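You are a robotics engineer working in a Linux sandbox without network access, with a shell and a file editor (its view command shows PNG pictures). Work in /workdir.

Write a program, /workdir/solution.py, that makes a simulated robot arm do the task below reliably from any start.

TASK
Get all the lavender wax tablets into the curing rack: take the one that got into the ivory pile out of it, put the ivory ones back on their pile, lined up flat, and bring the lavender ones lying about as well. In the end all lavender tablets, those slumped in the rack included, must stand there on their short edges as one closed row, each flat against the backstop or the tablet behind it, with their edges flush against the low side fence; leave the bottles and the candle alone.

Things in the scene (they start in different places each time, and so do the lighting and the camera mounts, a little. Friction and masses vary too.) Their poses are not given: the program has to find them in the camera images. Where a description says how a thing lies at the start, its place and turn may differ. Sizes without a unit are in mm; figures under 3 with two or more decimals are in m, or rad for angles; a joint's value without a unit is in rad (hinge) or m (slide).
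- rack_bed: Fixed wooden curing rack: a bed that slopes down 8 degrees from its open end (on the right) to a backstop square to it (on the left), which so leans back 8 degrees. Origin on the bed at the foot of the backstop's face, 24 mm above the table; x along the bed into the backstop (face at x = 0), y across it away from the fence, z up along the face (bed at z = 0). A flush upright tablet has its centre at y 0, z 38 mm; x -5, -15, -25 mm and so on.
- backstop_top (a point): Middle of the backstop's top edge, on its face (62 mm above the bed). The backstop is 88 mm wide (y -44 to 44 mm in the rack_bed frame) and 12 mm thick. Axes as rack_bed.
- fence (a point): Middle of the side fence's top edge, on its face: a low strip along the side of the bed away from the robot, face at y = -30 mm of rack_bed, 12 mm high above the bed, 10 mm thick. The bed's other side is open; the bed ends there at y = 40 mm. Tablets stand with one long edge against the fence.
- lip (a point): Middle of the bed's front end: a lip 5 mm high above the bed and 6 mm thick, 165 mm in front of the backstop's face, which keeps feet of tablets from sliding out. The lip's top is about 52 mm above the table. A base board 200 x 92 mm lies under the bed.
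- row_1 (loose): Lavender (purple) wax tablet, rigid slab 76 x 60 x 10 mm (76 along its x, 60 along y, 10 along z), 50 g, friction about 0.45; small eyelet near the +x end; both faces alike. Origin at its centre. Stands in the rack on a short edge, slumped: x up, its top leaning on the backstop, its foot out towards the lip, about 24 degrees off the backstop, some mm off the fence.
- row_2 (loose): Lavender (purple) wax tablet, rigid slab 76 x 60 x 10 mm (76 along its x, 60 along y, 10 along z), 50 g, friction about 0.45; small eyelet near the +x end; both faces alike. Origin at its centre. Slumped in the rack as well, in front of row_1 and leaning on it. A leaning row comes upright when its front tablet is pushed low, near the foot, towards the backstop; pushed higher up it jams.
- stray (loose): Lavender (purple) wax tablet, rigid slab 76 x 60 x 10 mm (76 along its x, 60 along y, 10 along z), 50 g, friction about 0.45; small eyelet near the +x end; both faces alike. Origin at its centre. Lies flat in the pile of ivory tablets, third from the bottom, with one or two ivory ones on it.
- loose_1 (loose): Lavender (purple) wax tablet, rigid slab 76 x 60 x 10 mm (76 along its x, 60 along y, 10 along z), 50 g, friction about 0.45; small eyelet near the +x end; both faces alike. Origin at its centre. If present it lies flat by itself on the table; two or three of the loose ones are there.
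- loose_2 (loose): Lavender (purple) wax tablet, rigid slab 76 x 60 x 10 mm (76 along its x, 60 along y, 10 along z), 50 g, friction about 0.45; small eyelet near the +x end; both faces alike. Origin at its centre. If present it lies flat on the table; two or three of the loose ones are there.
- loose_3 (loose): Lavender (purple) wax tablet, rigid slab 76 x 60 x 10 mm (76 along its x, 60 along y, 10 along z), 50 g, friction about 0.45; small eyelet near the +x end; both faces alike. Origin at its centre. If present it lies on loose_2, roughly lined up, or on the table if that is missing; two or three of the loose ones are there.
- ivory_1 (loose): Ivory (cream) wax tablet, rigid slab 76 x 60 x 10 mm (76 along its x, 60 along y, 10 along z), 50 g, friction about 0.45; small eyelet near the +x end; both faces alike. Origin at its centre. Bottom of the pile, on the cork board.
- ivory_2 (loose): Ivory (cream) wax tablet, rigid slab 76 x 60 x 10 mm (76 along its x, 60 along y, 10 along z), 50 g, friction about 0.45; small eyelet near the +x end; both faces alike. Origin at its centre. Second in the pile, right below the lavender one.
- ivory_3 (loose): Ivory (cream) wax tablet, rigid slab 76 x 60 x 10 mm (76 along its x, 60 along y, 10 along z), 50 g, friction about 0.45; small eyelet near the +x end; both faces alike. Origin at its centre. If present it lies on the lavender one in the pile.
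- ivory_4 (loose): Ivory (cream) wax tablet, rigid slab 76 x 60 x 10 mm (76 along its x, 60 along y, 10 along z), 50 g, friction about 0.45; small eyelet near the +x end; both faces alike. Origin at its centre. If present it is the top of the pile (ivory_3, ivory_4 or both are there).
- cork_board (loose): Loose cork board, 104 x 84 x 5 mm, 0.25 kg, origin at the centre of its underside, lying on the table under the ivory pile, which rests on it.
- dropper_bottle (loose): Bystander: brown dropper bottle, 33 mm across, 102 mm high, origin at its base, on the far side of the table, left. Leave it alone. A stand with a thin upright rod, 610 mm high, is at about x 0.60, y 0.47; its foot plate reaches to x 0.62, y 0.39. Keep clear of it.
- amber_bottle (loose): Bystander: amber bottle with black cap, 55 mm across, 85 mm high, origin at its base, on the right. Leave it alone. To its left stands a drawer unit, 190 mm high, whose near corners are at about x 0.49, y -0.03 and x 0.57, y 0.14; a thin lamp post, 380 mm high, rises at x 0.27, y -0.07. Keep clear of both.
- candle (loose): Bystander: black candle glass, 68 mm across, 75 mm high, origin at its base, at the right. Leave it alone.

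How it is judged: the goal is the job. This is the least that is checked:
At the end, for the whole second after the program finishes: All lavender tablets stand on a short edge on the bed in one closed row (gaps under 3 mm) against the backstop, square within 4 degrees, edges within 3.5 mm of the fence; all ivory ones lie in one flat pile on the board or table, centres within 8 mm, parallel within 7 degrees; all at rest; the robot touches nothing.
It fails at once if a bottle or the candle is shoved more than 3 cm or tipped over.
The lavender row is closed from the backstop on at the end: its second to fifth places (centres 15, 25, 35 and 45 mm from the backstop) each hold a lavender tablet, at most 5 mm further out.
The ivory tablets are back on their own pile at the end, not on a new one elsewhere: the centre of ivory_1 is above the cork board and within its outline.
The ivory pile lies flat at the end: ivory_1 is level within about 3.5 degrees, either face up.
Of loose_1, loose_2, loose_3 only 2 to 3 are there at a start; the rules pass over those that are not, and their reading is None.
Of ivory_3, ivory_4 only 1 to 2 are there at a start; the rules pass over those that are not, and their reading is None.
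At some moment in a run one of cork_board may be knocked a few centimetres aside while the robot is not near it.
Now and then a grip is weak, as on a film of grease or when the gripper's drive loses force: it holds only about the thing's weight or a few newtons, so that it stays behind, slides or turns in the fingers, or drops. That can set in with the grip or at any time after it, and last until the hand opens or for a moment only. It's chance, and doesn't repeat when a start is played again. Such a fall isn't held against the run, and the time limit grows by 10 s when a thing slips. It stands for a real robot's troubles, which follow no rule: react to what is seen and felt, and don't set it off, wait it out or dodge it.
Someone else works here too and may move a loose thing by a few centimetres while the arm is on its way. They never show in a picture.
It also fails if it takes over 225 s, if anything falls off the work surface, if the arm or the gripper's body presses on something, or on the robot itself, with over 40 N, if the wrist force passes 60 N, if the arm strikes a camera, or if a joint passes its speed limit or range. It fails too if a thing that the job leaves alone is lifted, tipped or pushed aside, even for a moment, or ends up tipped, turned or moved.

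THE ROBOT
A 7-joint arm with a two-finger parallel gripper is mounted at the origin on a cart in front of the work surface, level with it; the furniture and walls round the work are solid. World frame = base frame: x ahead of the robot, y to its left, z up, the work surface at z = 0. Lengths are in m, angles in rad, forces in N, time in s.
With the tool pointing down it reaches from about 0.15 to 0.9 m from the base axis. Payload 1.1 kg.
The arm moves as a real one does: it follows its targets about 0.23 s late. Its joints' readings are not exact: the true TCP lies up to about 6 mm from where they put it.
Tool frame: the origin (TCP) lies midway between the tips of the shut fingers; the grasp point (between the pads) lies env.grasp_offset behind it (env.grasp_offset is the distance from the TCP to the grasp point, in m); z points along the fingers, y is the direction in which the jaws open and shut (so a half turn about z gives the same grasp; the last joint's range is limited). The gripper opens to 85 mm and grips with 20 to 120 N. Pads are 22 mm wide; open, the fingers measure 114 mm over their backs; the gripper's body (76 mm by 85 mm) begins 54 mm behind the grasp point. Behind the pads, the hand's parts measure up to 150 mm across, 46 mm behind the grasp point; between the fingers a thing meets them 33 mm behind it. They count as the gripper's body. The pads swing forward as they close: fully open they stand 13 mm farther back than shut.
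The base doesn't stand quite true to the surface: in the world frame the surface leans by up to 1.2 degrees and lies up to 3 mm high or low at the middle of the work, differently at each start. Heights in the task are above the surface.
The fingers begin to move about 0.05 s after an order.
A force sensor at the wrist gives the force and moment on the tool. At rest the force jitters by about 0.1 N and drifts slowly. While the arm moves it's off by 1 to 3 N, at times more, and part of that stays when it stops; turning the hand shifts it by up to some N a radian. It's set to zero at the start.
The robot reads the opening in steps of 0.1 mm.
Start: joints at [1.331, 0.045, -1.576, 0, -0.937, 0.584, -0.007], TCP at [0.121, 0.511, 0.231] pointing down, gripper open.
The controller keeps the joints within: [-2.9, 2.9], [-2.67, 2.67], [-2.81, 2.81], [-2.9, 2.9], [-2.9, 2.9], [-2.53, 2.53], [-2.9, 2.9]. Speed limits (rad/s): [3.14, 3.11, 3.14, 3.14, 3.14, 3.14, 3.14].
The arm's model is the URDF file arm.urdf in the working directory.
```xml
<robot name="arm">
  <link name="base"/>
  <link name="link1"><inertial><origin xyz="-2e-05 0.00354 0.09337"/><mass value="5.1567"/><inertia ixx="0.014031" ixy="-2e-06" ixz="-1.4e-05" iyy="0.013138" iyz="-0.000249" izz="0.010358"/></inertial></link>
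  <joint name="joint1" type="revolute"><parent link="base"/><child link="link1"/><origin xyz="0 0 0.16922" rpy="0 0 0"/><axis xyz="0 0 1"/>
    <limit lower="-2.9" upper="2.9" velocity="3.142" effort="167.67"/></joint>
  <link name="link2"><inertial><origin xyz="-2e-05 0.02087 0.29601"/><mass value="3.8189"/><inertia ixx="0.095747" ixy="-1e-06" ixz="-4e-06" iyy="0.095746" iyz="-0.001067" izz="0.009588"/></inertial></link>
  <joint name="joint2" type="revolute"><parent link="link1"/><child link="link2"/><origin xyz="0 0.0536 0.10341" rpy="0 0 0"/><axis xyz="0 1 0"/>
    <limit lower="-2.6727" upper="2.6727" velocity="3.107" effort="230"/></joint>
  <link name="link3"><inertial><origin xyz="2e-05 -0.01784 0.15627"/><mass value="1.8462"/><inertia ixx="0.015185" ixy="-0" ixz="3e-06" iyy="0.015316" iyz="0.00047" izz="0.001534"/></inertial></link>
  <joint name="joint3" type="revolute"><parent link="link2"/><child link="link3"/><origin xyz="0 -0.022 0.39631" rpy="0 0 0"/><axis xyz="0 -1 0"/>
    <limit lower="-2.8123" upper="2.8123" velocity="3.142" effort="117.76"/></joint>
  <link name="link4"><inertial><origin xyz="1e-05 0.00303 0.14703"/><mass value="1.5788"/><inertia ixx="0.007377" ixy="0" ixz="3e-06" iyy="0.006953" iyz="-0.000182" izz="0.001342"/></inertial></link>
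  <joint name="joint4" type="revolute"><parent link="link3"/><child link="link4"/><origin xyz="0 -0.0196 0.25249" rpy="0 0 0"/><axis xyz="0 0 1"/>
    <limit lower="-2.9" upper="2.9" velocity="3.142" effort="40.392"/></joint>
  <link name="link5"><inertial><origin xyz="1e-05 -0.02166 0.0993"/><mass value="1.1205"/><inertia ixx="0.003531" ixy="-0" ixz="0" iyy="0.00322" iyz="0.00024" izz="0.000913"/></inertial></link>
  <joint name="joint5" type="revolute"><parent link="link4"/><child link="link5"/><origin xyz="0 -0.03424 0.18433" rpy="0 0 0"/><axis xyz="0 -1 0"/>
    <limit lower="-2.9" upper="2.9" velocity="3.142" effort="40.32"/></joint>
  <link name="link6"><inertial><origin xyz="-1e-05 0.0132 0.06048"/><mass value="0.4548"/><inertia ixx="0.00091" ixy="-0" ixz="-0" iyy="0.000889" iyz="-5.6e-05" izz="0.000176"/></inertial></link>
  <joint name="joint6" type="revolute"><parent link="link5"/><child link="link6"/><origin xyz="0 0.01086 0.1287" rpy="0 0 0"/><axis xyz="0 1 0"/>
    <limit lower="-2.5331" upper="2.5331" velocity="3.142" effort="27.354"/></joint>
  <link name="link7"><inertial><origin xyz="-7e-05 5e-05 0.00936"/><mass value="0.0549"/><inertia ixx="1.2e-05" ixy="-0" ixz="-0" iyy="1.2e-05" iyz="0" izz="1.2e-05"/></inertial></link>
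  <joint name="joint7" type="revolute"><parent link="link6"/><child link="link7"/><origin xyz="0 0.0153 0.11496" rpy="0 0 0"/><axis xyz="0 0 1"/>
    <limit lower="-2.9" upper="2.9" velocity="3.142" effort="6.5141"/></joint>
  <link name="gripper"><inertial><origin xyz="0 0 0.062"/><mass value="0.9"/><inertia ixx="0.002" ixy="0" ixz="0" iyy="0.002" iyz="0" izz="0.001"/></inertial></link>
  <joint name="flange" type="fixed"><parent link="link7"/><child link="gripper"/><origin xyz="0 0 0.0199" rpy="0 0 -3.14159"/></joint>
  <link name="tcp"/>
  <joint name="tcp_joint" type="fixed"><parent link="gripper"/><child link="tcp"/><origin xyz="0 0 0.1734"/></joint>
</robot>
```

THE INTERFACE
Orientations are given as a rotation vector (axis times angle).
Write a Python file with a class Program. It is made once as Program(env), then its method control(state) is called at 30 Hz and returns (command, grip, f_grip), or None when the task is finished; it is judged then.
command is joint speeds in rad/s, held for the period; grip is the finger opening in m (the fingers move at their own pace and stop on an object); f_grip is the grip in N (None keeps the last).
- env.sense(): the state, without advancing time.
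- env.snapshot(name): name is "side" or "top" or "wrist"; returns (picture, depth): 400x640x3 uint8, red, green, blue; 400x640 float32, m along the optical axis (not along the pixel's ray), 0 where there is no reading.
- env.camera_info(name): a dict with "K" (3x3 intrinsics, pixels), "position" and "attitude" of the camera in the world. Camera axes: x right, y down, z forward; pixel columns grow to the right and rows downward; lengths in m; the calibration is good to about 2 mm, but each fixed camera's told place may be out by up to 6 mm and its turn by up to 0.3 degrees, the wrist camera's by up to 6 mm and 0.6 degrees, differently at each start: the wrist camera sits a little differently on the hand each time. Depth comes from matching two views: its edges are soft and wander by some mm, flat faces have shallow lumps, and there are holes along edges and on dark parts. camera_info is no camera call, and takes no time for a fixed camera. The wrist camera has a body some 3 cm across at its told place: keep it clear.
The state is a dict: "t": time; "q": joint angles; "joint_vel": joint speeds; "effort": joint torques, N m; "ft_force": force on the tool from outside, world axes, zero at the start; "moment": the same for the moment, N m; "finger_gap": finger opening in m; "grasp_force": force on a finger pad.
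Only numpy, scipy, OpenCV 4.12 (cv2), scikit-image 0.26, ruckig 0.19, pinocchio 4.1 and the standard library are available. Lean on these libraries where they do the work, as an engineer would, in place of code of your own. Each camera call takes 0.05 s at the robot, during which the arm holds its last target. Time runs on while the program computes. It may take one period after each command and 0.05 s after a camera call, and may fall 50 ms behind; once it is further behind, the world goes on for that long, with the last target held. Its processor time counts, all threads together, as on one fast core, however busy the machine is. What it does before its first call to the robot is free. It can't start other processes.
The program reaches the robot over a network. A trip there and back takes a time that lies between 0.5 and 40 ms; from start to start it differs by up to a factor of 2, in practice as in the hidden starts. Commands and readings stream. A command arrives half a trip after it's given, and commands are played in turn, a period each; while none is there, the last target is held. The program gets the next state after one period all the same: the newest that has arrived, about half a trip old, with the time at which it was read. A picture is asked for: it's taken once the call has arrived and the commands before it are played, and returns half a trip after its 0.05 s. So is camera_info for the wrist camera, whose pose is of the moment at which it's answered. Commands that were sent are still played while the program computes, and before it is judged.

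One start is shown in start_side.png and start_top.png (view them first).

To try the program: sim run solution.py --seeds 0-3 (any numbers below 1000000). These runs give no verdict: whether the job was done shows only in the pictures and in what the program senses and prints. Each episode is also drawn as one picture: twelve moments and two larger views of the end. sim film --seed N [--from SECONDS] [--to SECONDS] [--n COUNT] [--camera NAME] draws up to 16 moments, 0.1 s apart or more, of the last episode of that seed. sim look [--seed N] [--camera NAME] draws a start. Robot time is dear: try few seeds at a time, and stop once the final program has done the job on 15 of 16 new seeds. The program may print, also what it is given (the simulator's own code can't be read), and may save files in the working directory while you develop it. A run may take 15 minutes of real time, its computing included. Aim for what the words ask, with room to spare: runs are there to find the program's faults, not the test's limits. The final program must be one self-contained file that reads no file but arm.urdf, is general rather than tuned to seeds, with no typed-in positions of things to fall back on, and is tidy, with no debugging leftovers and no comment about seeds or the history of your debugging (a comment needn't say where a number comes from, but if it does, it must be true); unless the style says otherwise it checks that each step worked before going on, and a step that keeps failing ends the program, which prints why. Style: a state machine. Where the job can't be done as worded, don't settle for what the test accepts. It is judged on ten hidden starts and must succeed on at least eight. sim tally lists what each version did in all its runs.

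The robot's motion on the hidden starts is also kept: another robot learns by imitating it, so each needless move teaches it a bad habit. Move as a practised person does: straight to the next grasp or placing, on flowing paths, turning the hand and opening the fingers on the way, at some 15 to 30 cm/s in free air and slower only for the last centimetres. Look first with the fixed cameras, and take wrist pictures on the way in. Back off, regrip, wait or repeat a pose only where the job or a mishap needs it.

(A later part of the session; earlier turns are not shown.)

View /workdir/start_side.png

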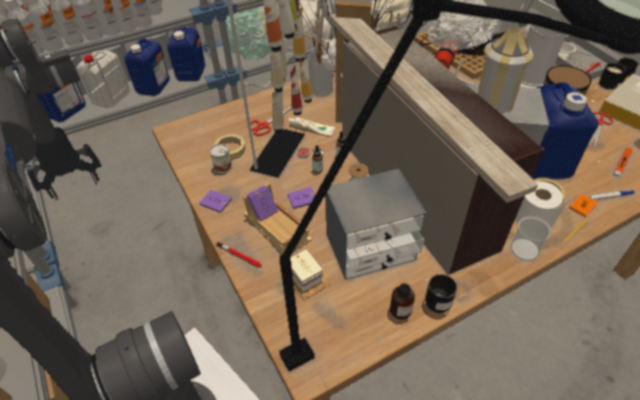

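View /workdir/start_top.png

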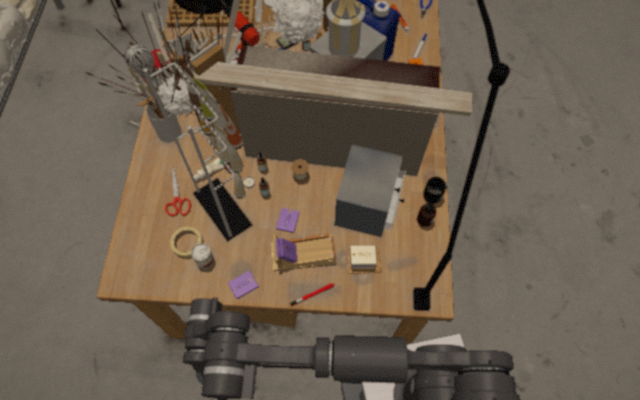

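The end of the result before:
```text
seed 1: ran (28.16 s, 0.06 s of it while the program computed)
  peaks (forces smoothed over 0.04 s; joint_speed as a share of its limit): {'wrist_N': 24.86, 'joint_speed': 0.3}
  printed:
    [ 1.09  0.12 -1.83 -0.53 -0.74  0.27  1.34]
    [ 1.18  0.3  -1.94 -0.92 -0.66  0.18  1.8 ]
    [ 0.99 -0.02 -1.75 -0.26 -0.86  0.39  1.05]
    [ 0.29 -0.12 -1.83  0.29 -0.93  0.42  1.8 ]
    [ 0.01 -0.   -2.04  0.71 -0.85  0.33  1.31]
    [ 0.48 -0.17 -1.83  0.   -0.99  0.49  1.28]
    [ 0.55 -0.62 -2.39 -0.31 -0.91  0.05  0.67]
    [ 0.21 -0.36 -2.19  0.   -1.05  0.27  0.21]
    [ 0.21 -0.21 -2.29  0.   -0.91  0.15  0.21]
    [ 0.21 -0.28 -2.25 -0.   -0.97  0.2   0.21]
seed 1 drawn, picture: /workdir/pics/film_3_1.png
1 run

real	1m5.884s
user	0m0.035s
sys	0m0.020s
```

```bash
cd /workdir; cat > dev/v3.py <<'E'
from u import *
import pinocchio as pin
m=pin.buildModelFromUrdf('arm.urdf');da=m.createData()
def fk(q):
    pin.framesForwardKinematics(m,da,q);return da.oMf[m.getFrameId('tcp')].homogeneous.copy()
log,pics=pickle.load(open('data/p1.pkl','rb'))
if __name__=='__main__':
  for p in pics:
    print(p['tag'],[round(p[k]['t'],4) for k in('last','a','b','c')],p['b']['finger_gap'],end=' ')
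    if p['tag'] not in('top','side'):
      for k in 'abc':
        T=fk(p[k]['q']);print(T[:3,:3].T@(p['info']['position']-T[:3,3]),end='')
    print()
  P={p['tag']:p for p in pics}
  o=[]
  for t in ('loose_hi','loose_lo','rack_hi','rack_lo','pile'):
    p=P[t];o.append(np.hstack([p['img'][...,::-1],cm(cloud(p['img'],p['dep'],p['info'])[...,2],-.01,.11,p['dep']>0)]))
  cv2.imwrite('pics/a.png',np.vstack(o[:4]))
  cv2.imwrite('pics/b.png',np.vstack([o[4],np.hstack([P['mv24']['img'],P['mv32']['img']])[...,::-1],np.hstack([P['gap0.06']['img'],P['gap0']['img']])[...,::-1],np.hstack([P['touch']['img'],P['side']['img']])[...,::-1]]))
  for l in log[:50:2]:print(round(l['t'],3),round(l['qc'][6],4),round(l['q'][6],4),round(l['qc'][0],4),round(l['q'][0],4),l['ft_force'])
  tt=[l for l in log if l['tag']=='touch']
  for l in tt[-50:]:print(round(l['t'],3),fk(l['qc'])[2,3].round(5),fk(l['q'])[2,3].round(5),l['ft_force'],l['finger_gap'])
  print([ (round(l['t'],2),l['g'],round(l['finger_gap'],4)) for l in log if l['g']==0][:20])
E
python dev/v3.py
```

View /workdir/pics/a.png

View /workdir/pics/b.png

View /workdir/pics/film_3_1.png

```text
start [0.0, 0.0, 0.05, 0.05] 0.08541 [ 0.082   0.0037 -0.1416][ 0.082   0.0037 -0.1416][ 0.082   0.0037 -0.1416]
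start2 [0.0, 0.05, 0.1083, 0.1083] 0.08541 [ 0.082   0.0037 -0.1416][ 0.082   0.0037 -0.1416][ 0.082   0.0037 -0.1416]
loose_hi [2.8083, 2.8083, 2.8583, 2.8583] 0.08497199999999999 [ 0.082   0.0037 -0.1415][ 0.082   0.0037 -0.1416][ 0.082   0.0037 -0.1416]
loose_lo [4.7583, 4.7583, 4.8167, 4.8167] 0.08497199999999999 [ 0.082   0.0037 -0.1415][ 0.082   0.0037 -0.1416][ 0.082   0.0037 -0.1416]
rack_hi [7.9167, 7.9167, 7.9667, 7.9667] 0.08497199999999999 [ 0.0821  0.0037 -0.1416][ 0.082   0.0037 -0.1416][ 0.082   0.0037 -0.1416]
rack_lo [9.8667, 9.8667, 9.925, 9.925] 0.08497199999999999 [ 0.0821  0.0037 -0.1415][ 0.082   0.0037 -0.1416][ 0.082   0.0037 -0.1416]
gap0.06 [10.825, 10.825, 10.875, 10.875] 0.060006 [ 0.082   0.0037 -0.1416][ 0.082   0.0037 -0.1416][ 0.082   0.0037 -0.1416]
gap0.03 [11.775, 11.775, 11.825, 11.8333] 0.02993 [ 0.082   0.0037 -0.1416][ 0.082   0.0037 -0.1416][ 0.082   0.0037 -0.1416]
gap0 [12.7333, 12.7333, 12.7833, 12.7833] 0.0 [ 0.082   0.0037 -0.1416][ 0.082   0.0037 -0.1416][ 0.082   0.0037 -0.1416]
gap0.085 [13.6833, 13.6833, 13.7333, 13.7417] 0.08497199999999999 [ 0.082   0.0037 -0.1416][ 0.082   0.0037 -0.1416][ 0.082   0.0037 -0.1416]
mv24 [15.775, 15.775, 15.825, 15.825] 0.08497199999999999 [ 0.0811  0.0064 -0.14  ][ 0.082   0.0037 -0.1416][ 0.082   0.0037 -0.1416]
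mv32 [16.0917, 16.0917, 16.1417, 16.1417] 0.08497199999999999 [ 0.0799  0.0056 -0.1402][ 0.082   0.0037 -0.1416][ 0.082   0.0037 -0.1416]
mv40 [16.4083, 16.4083, 16.4667, 16.4667] 0.08497199999999999 [ 0.0791  0.0046 -0.1405][ 0.082   0.0037 -0.1416][ 0.082   0.0037 -0.1416]
pile [17.4, 17.4, 17.45, 17.45] 0.08497199999999999 [ 0.082   0.0037 -0.1416][ 0.082   0.0037 -0.1416][ 0.082   0.0037 -0.1416]
top [17.4, 17.45, 17.5083, 17.5083] 0.08497199999999999 
side [17.4, 17.5083, 17.5583, 17.5583] 0.08497199999999999 
table [20.6583, 20.6583, 20.7083, 20.7083] 0.060006 [ 0.082   0.0037 -0.1415][ 0.082   0.0037 -0.1416][ 0.082   0.0037 -0.1416]
touch [25.0417, 25.0417, 25.1, 25.1] 0.060006 [ 0.082   0.0037 -0.1416][ 0.082   0.0037 -0.1416][ 0.082   0.0037 -0.1416]
0.0 -0.0064 -0.0075 1.3303 1.3305 [0. 0. 0.]
0.175 0.0023 -0.0075 1.3288 1.3305 [ 0.0517 -0.0378 -0.1929]
0.242 0.019 -0.0075 1.3258 1.3305 [ 0.1568  0.0896 -0.0514]
0.308 0.0432 -0.0038 1.3215 1.3305 [0.063  0.4749 0.0923]
0.375 0.0742 0.0044 1.316 1.33 [-1.243  -0.2923 -0.6468]
0.442 0.1116 0.0181 1.3093 1.3279 [-0.7316 -0.0494 -0.0952]
0.508 0.1546 0.0379 1.3017 1.3241 [-0.4915  1.436   1.6783]
0.575 0.2027 0.0639 1.2931 1.3193 [0.6202 1.3377 1.7053]
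0.642 0.2553 0.096 1.2838 1.3135 [-0.6775  0.0853 -0.8598]
0.708 0.3118 0.1339 1.2738 1.3067 [-0.4282  0.2424 -1.7644]
0.775 0.3715 0.1771 1.2631 1.299 [-0.3391  0.9817 -2.0533]
0.842 0.434 0.2252 1.252 1.2904 [-1.0525  0.1711  0.7011]
0.908 0.4985 0.2775 1.2405 1.2811 [-0.8321  1.4846 -0.9906]
0.975 0.5646 0.3335 1.2288 1.2711 [ 0.8113 -0.3308 -0.3694]
1.042 0.6315 0.3927 1.2169 1.2605 [-1.3071 -0.488   2.1124]
1.108 0.6987 0.4544 1.205 1.2495 [-1.9679  0.6031 -0.8563]
1.175 0.7657 0.518 1.1931 1.2381 [-2.7027 -0.3109 -2.1455]
1.242 0.8317 0.583 1.1813 1.2265 [-1.23   -0.0251 -0.4441]
1.308 0.8963 0.6488 1.1698 1.2148 [-1.6375  0.779   1.9381]
1.375 0.9587 0.7147 1.1587 1.203 [0.2495 1.2299 0.8147]
1.442 1.0185 0.7802 1.1481 1.1913 [ 1.9     1.0685 -1.4897]
1.508 1.075 0.8446 1.1381 1.1798 [-1.2244  0.4054  0.1737]
1.575 1.1275 0.9074 1.1287 1.1686 [-1.4143  1.5062 -1.7085]
1.642 1.1756 0.968 1.1202 1.1577 [-2.533   2.4693 -1.0794]
1.708 1.2187 1.0258 1.1125 1.1474 [-2.0532 -0.5351 -1.1777]
23.375 -0.0015 0.00022 [-1.1725  0.1536  0.5285] 0.060006
23.408 -0.00167 6e-05 [-1.1506  0.2985  0.4773] 0.060006
23.442 -0.00183 -0.00011 [-1.0101  0.3043  0.0261] 0.060006
23.475 -0.002 -0.00028 [-0.9095  0.3074  0.1334] 0.060006
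23.508 -0.00217 -0.00044 [-0.8648  0.3865  0.2993] 0.060006
23.542 -0.00233 -0.00061 [-1.0649  0.6195  0.3081] 0.060006
23.575 -0.0025 -0.00078 [-0.9971  0.4878  0.3825] 0.060006
23.608 -0.00267 -0.00094 [-1.0317  0.4576  0.2249] 0.060006
23.642 -0.00283 -0.00111 [-1.2644  0.4125  0.2314] 0.060006
23.675 -0.003 -0.00128 [-1.1626  0.2925  0.3751] 0.060006
23.708 -0.00317 -0.00144 [-0.7098  0.3358  0.0767] 0.060006
23.742 -0.00333 -0.00161 [-1.0518  0.1917  0.0829] 0.060006
23.775 -0.0035 -0.00178 [-0.909   0.3336  0.3414] 0.060006
23.808 -0.00367 -0.00195 [-0.8602  0.0233  0.2339] 0.060006
23.842 -0.00383 -0.00211 [-0.896   0.0283  0.1828] 0.060006
23.875 -0.004 -0.00228 [-0.8284  0.4435  0.2971] 0.060006
23.908 -0.00417 -0.00244 [-0.9994  0.3025  0.1109] 0.060006
23.942 -0.00433 -0.00261 [-0.4501  0.3794  0.0001] 0.060006
23.975 -0.0045 -0.00277 [-0.6344  0.4339  0.6755] 0.060006
24.008 -0.00467 -0.00286 [-1.5507  0.3875  5.8184] 0.060006
24.042 -0.00467 -0.00291 [-1.9014  0.3538  9.8602] 0.060006
24.075 -0.00467 -0.00293 [-2.5158  0.1303 12.9666] 0.060006
24.108 -0.00467 -0.00295 [-2.7954  0.1241 15.4331] 0.060006
24.142 -0.00467 -0.00297 [-3.1363  0.24   17.6593] 0.060006
24.175 -0.00467 -0.00298 [-3.4089 -0.0873 20.0315] 0.060006
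24.208 -0.00467 -0.00299 [-3.7147 -0.1255 21.0227] 0.060006
24.242 -0.00467 -0.003 [-3.946  -0.2173 21.9947] 0.060006
24.275 -0.00467 -0.003 [-3.9616 -0.119  22.8273] 0.060006
24.308 -0.00467 -0.003 [-4.0491 -0.0925 23.1091] 0.060006
24.342 -0.00467 -0.003 [-4.0857 -0.1074 23.5218] 0.060006
24.375 -0.00467 -0.00301 [-4.1079 -0.1161 23.8866] 0.060006
24.408 -0.00467 -0.00301 [-4.2535 -0.1349 23.9258] 0.060006
24.442 -0.00467 -0.00301 [-4.1994 -0.1356 24.0108] 0.060006
24.475 -0.00467 -0.00301 [-4.3158 -0.326  24.2708] 0.060006
24.508 -0.00467 -0.00301 [-4.1992 -0.0132 24.3752] 0.060006
24.542 -0.00467 -0.00301 [-4.2435 -0.2174 24.434 ] 0.060006
24.575 -0.00467 -0.00301 [-4.4581 -0.2841 24.4993] 0.060006
24.608 -0.00467 -0.00301 [-4.1885 -0.2108 24.7524] 0.060006
24.642 -0.00467 -0.00301 [-4.3398 -0.1427 24.3548] 0.060006
24.675 -0.00467 -0.00301 [-4.348  -0.1399 24.4492] 0.060006
24.708 -0.00467 -0.00301 [-4.4705 -0.2345 24.3739] 0.060006
24.742 -0.00467 -0.00301 [-4.1185 -0.1474 24.7304] 0.060006
24.775 -0.00467 -0.00301 [-4.1443 -0.1891 24.7832] 0.060006
24.808 -0.00467 -0.00301 [-4.1338 -0.0957 24.7128] 0.060006
24.842 -0.00467 -0.00301 [-4.4752 -0.1813 24.9175] 0.060006
24.875 -0.00467 -0.00301 [-4.4654 -0.0788 24.556 ] 0.060006
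24.908 -0.00467 -0.00301 [-4.3894 -0.1633 24.5513] 0.060006
24.942 -0.00467 -0.00301 [-4.3536 -0.1212 24.673 ] 0.060006
24.975 -0.00467 -0.00301 [-4.469  -0.0671 24.4886] 0.060006
25.008 -0.00467 -0.00301 [-4.1217 -0.2383 24.6912] 0.060006
[(11.78, 0, 0.0299), (11.87, 0, 0.0299), (11.9, 0, 0.0286), (11.93, 0, 0.0241), (11.97, 0, 0.0191), (12.0, 0, 0.0142), (12.03, 0, 0.0092), (12.07, 0, 0.0042), (12.1, 0, 0.0006), (12.13, 0, 0.0), (12.17, 0, 0.0), (12.2, 0, 0.0), (12.23, 0, 0.0), (12.27, 0, 0.0), (12.3, 0, 0.0), (12.33, 0, 0.0), (12.37, 0, 0.0), (12.4, 0, 0.0), (12.43, 0, 0.0), (12.47, 0, 0.0)]
```

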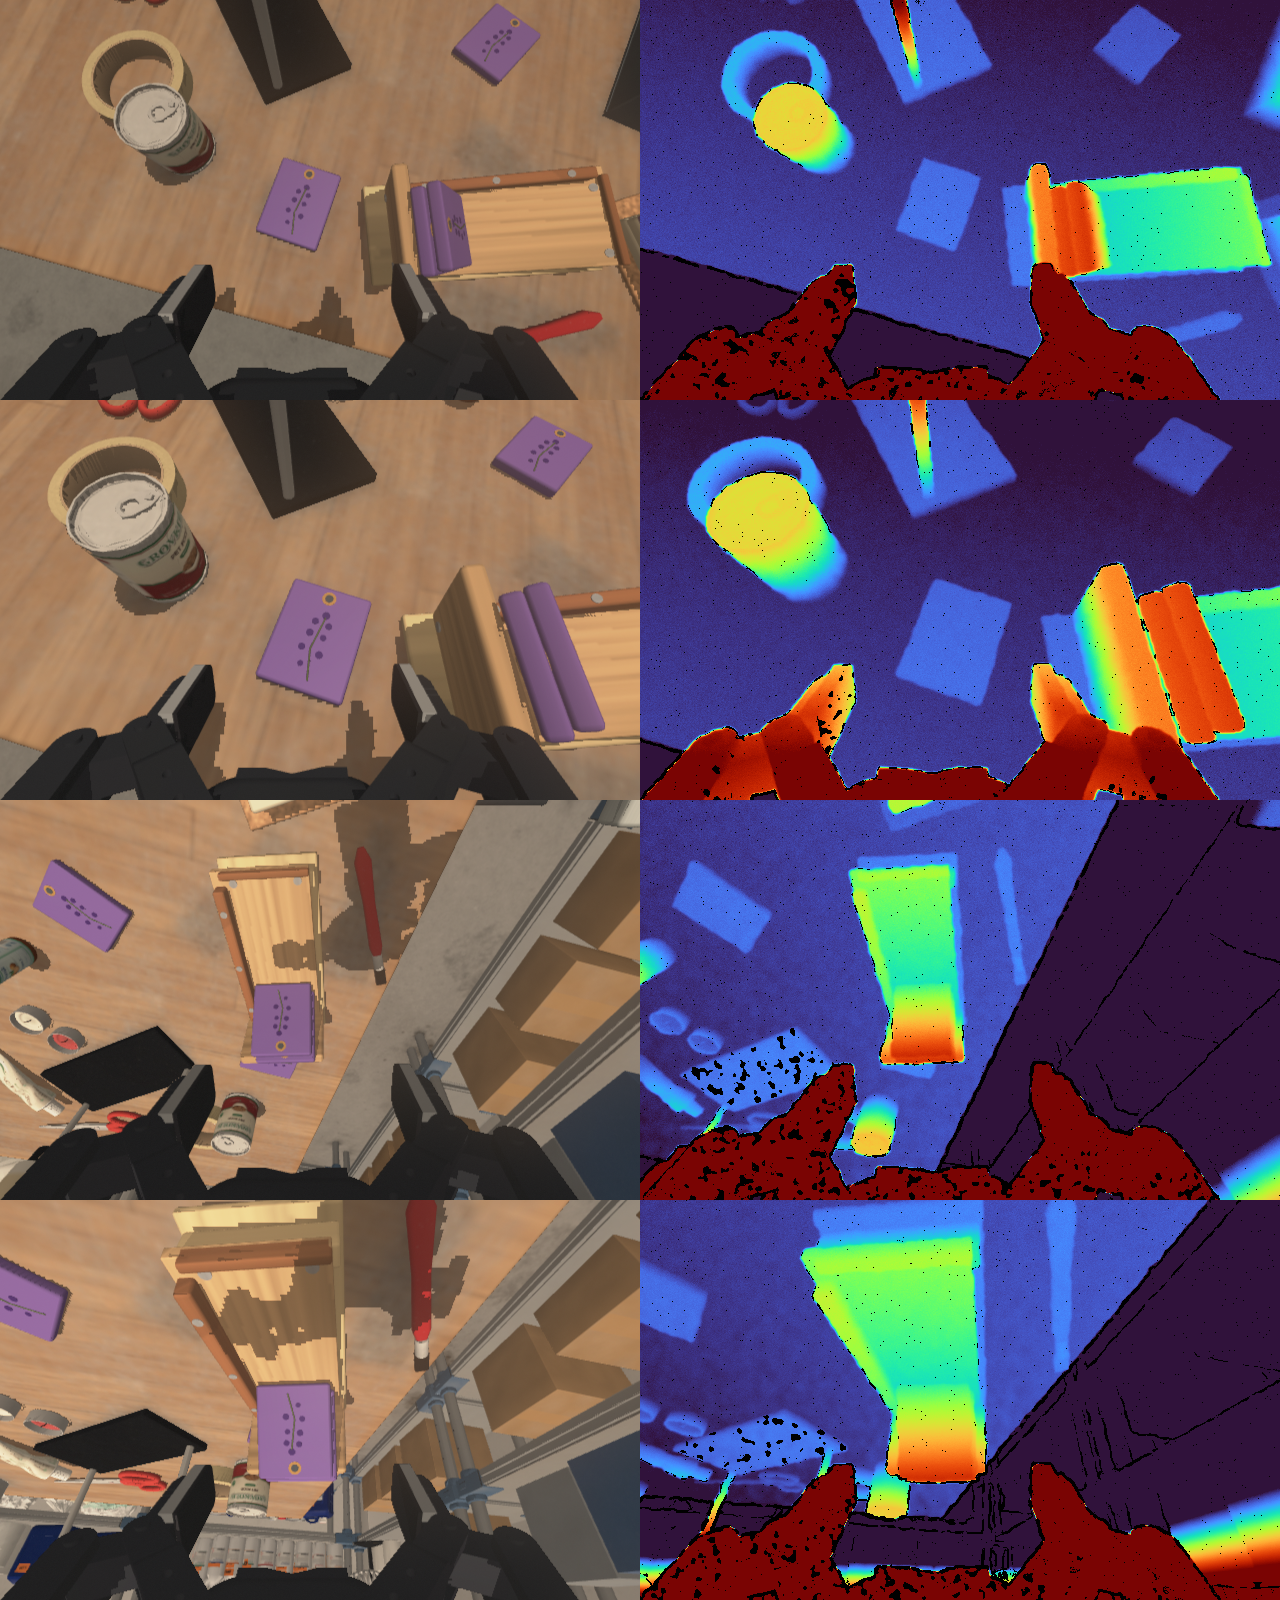

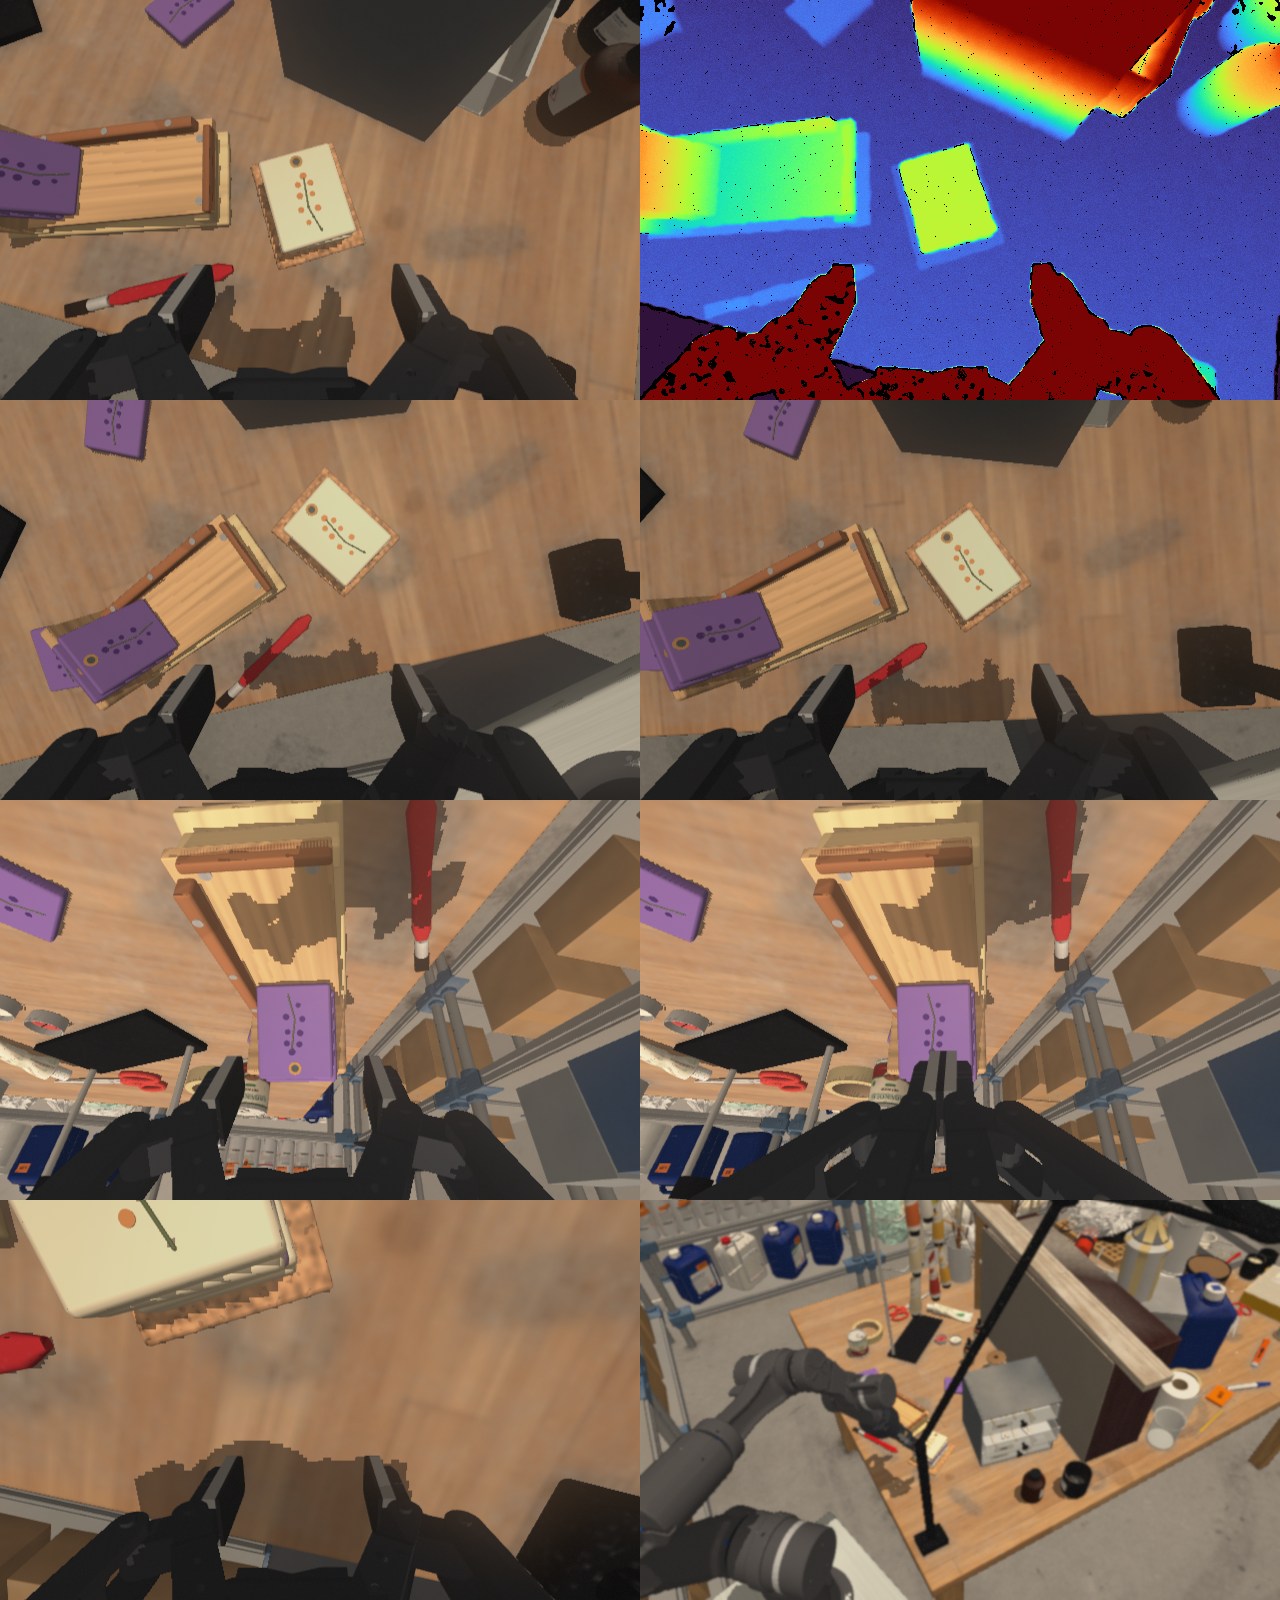

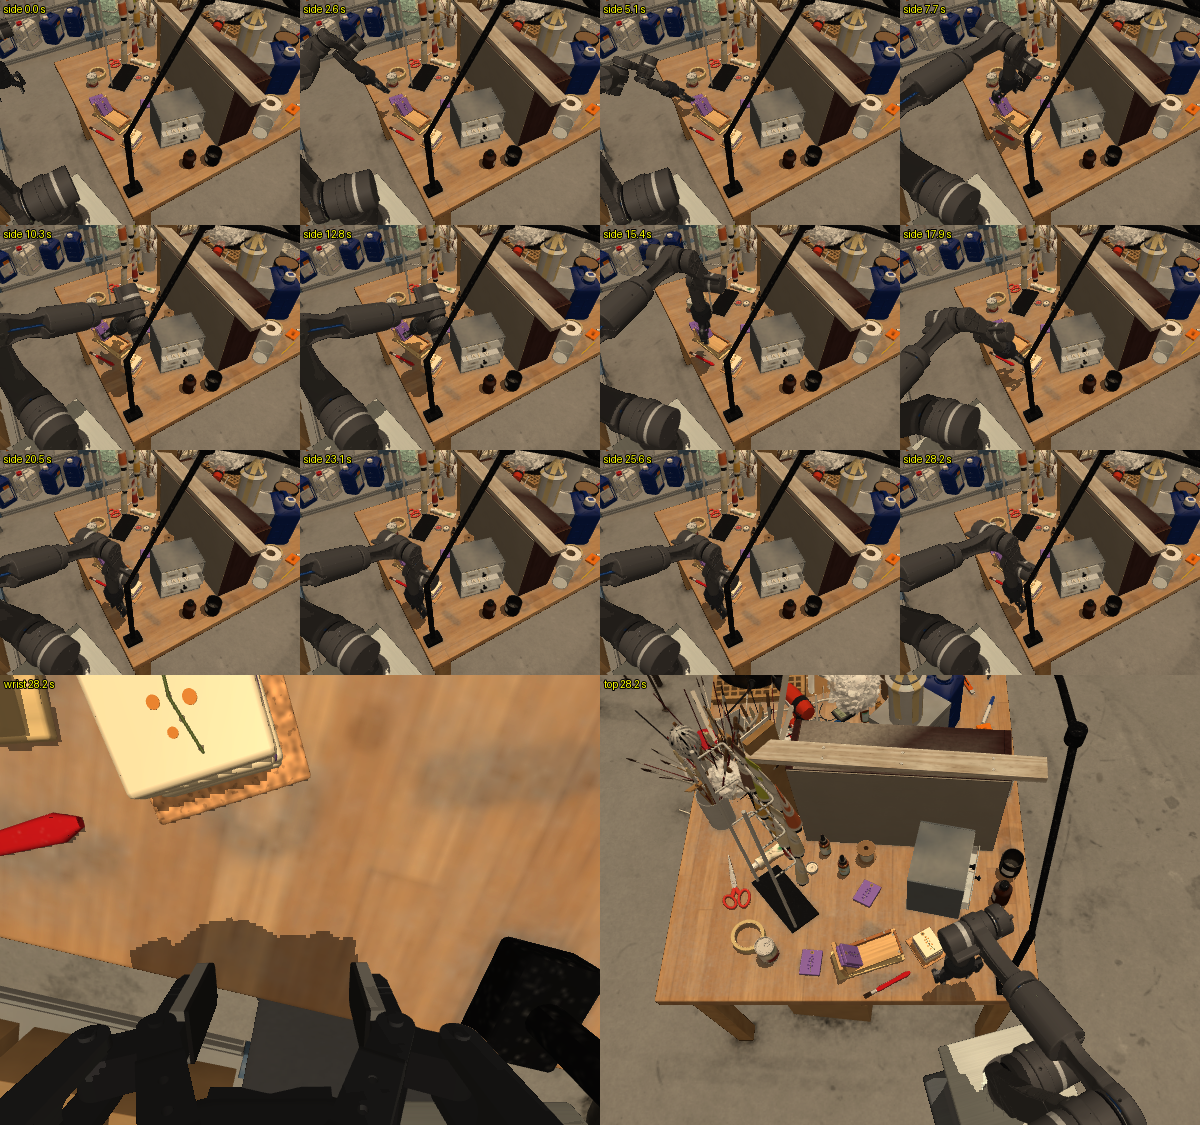

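```bash
cd /workdir; cat > dev/v4.py <<'E'
from v3 import *
from scipy.optimize import least_squares
from scipy import signal
t=np.array([l['t'] for l in log]);qc=np.array([l['qc'] for l in log]);q=np.array([l['q'] for l in log])
tt=np.arange(0,23,.002)
for j in (0,1,3,6):
    def f(x):
        u=np.interp(tt-x[0],t+1/30,qc[:,j])-qc[0,j]
        for tau in x[1:3]:
            a=np.exp(-.002/abs(tau));u=signal.lfilter([1-a],[1,-a],u)
        s=(t<23)&(t>1);return np.interp(t[s],tt,u)+qc[0,j]-q[s,j]
    r=least_squares(f,[.05,.1,.03]);print(j,r.x,np.std(r.fun))
P={p['tag']:p for p in pics}
# timing: pile top centroid
for tag in('mv24','mv32','mv40','pile'):
    p=P[tag];Tc=np.eye(4);Tc[:3,:3]=Rot.from_rotvec(p['info']['attitude']).as_matrix();Tc[:3,3]=p['info']['position'];X=np.linalg.inv(fk(p['c']['q']))@Tc
    for k in 'ab':
        T=fk(p[k]['q'])@X;W=cloud(p['img'],p['dep'],dict(K=p['info']['K'],position=T[:3,3],attitude=Rot.from_matrix(T[:3,:3]).as_rotvec()))
        s=(np.hypot(W[...,0]-.425,W[...,1]-.12)<.055)&(W[...,2]>.046)&(W[...,2]<.07);w=W[s];r=cv2.minAreaRect((w[:,:2]*1000).astype('f4'));print(tag,k,np.round(r[0],1),np.round(r[1],1),round(r[2],1),np.median(w[:,2]))
print(X)
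o=[]
for tag in('start','gap0.085','gap0.06','gap0'):
    p=P[tag];W=cloud(p['img'],p['dep'],dict(K=p['info']['K'],position=X[:3,3],attitude=Rot.from_matrix(X[:3,:3]).as_rotvec()))
    s=(p['dep']>0)&(W[...,2]<.01);w=W[s];c=p['img'][s]
    ims=[]
    for a,b in((1,2),(0,2)):
        im=np.full((420,700 if a else 400,3),255,np.uint8);ox=350 if a else 200
        for g in range(-8,9):
            cv2.line(im,(ox+g*40,0),(ox+g*40,420),(200,200,255) if g else (0,0,255));cv2.line(im,(0,40+(g+8)*40),(700,40+(g+8)*40),(200,200,255) if g+8 else (0,0,255))
        u=(w[:,a]*4000+ox).astype(int);v=(40-w[:,b]*4000).astype(int);ok=(u>=0)&(u<im.shape[1])&(v>=0)&(v<420);im[v[ok],u[ok]]=c[ok];ims.append(im)
    ims.append(cv2.resize(np.clip(p['img'][240:345,150:490,::-1]*2.,0,255).astype('u1'),(700,420),interpolation=0))
    o.append(np.hstack(ims))
cv2.imwrite('pics/a.png',np.vstack(o))
for tag in ('loose_hi','loose_lo','rack_hi','pile','table','touch','top','side'):
    p=P[tag];W=cloud(p['img'],p['dep'],p['info']);s=(p['dep']>0)&(abs(W[...,2])<.02)&(W[...,0]>.3)&(W[...,0]<.7);w=W[s]
    for th in(.01,.004,.002,.002):
        A=np.c_[w[:,:2]-[.31,.07],np.ones(len(w))];c=np.linalg.lstsq(A,w[:,2],rcond=None)[0];r=w[:,2]-A@c;w=w[abs(r)<th*(3 if tag in('top','side') else 1)]
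    print(tag,c,r.std())
E
python dev/v4.py
```

View /workdir/pics/a.png

```text
0 [0.0965 0.1254 0.    ] 0.0009269581958228021
1 [0.1041 0.1254 0.0001] 0.001582687911652546
3 [ 0.0884  0.1343 -0.    ] 0.000927798773219623
6 [0.03   0.119  0.0717] 0.0007159097891653646
mv24 a [434.  116.9] [77.9 61.1] 16.0 0.05436480022219867
mv24 b [437.8 113.4] [76.7 60.5] 17.8 0.052912702234118314
mv32 a [432.7 116.8] [77.4 61.6] 16.2 0.054604873708820945
mv32 b [435.6 113.9] [76.9 60.9] 18.0 0.053020610893802556
mv40 a [431.8 117.1] [78.2 61.3] 16.2 0.05487035151885683
mv40 b [433.4 114.9] [77.6 61.2] 17.6 0.0531951625533468
pile a [431.  116.6] [78.4 60.8] 16.5 0.05453715875818546
pile b [431.  116.6] [78.4 60.8] 16.5 0.054537323553121256
[[ 0.0002 -0.9489 -0.3157  0.082 ]
 [ 1.     -0.0001  0.001   0.0037]
 [-0.0009 -0.3157  0.9489 -0.1416]
 [ 0.      0.      0.      1.    ]]
loose_hi [-0.0213  0.0049 -0.0023] 0.0006968784234949012
loose_lo [-0.0254  0.0042 -0.0028] 0.0006312035851756542
rack_hi [-0.0155  0.0026  0.0009] 0.0007559321901026267
pile [-0.0189  0.0047  0.0015] 0.0007025926616541449
table [-0.0181  0.0009  0.0021] 0.0006335088951709511
touch [-0.0182  0.0009  0.0021] 0.0006215740416937359
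top [-0.017   0.0015  0.0048] 0.0031181387354562323
side [-0.0142 -0.0013  0.0023] 0.002674857006109097
```

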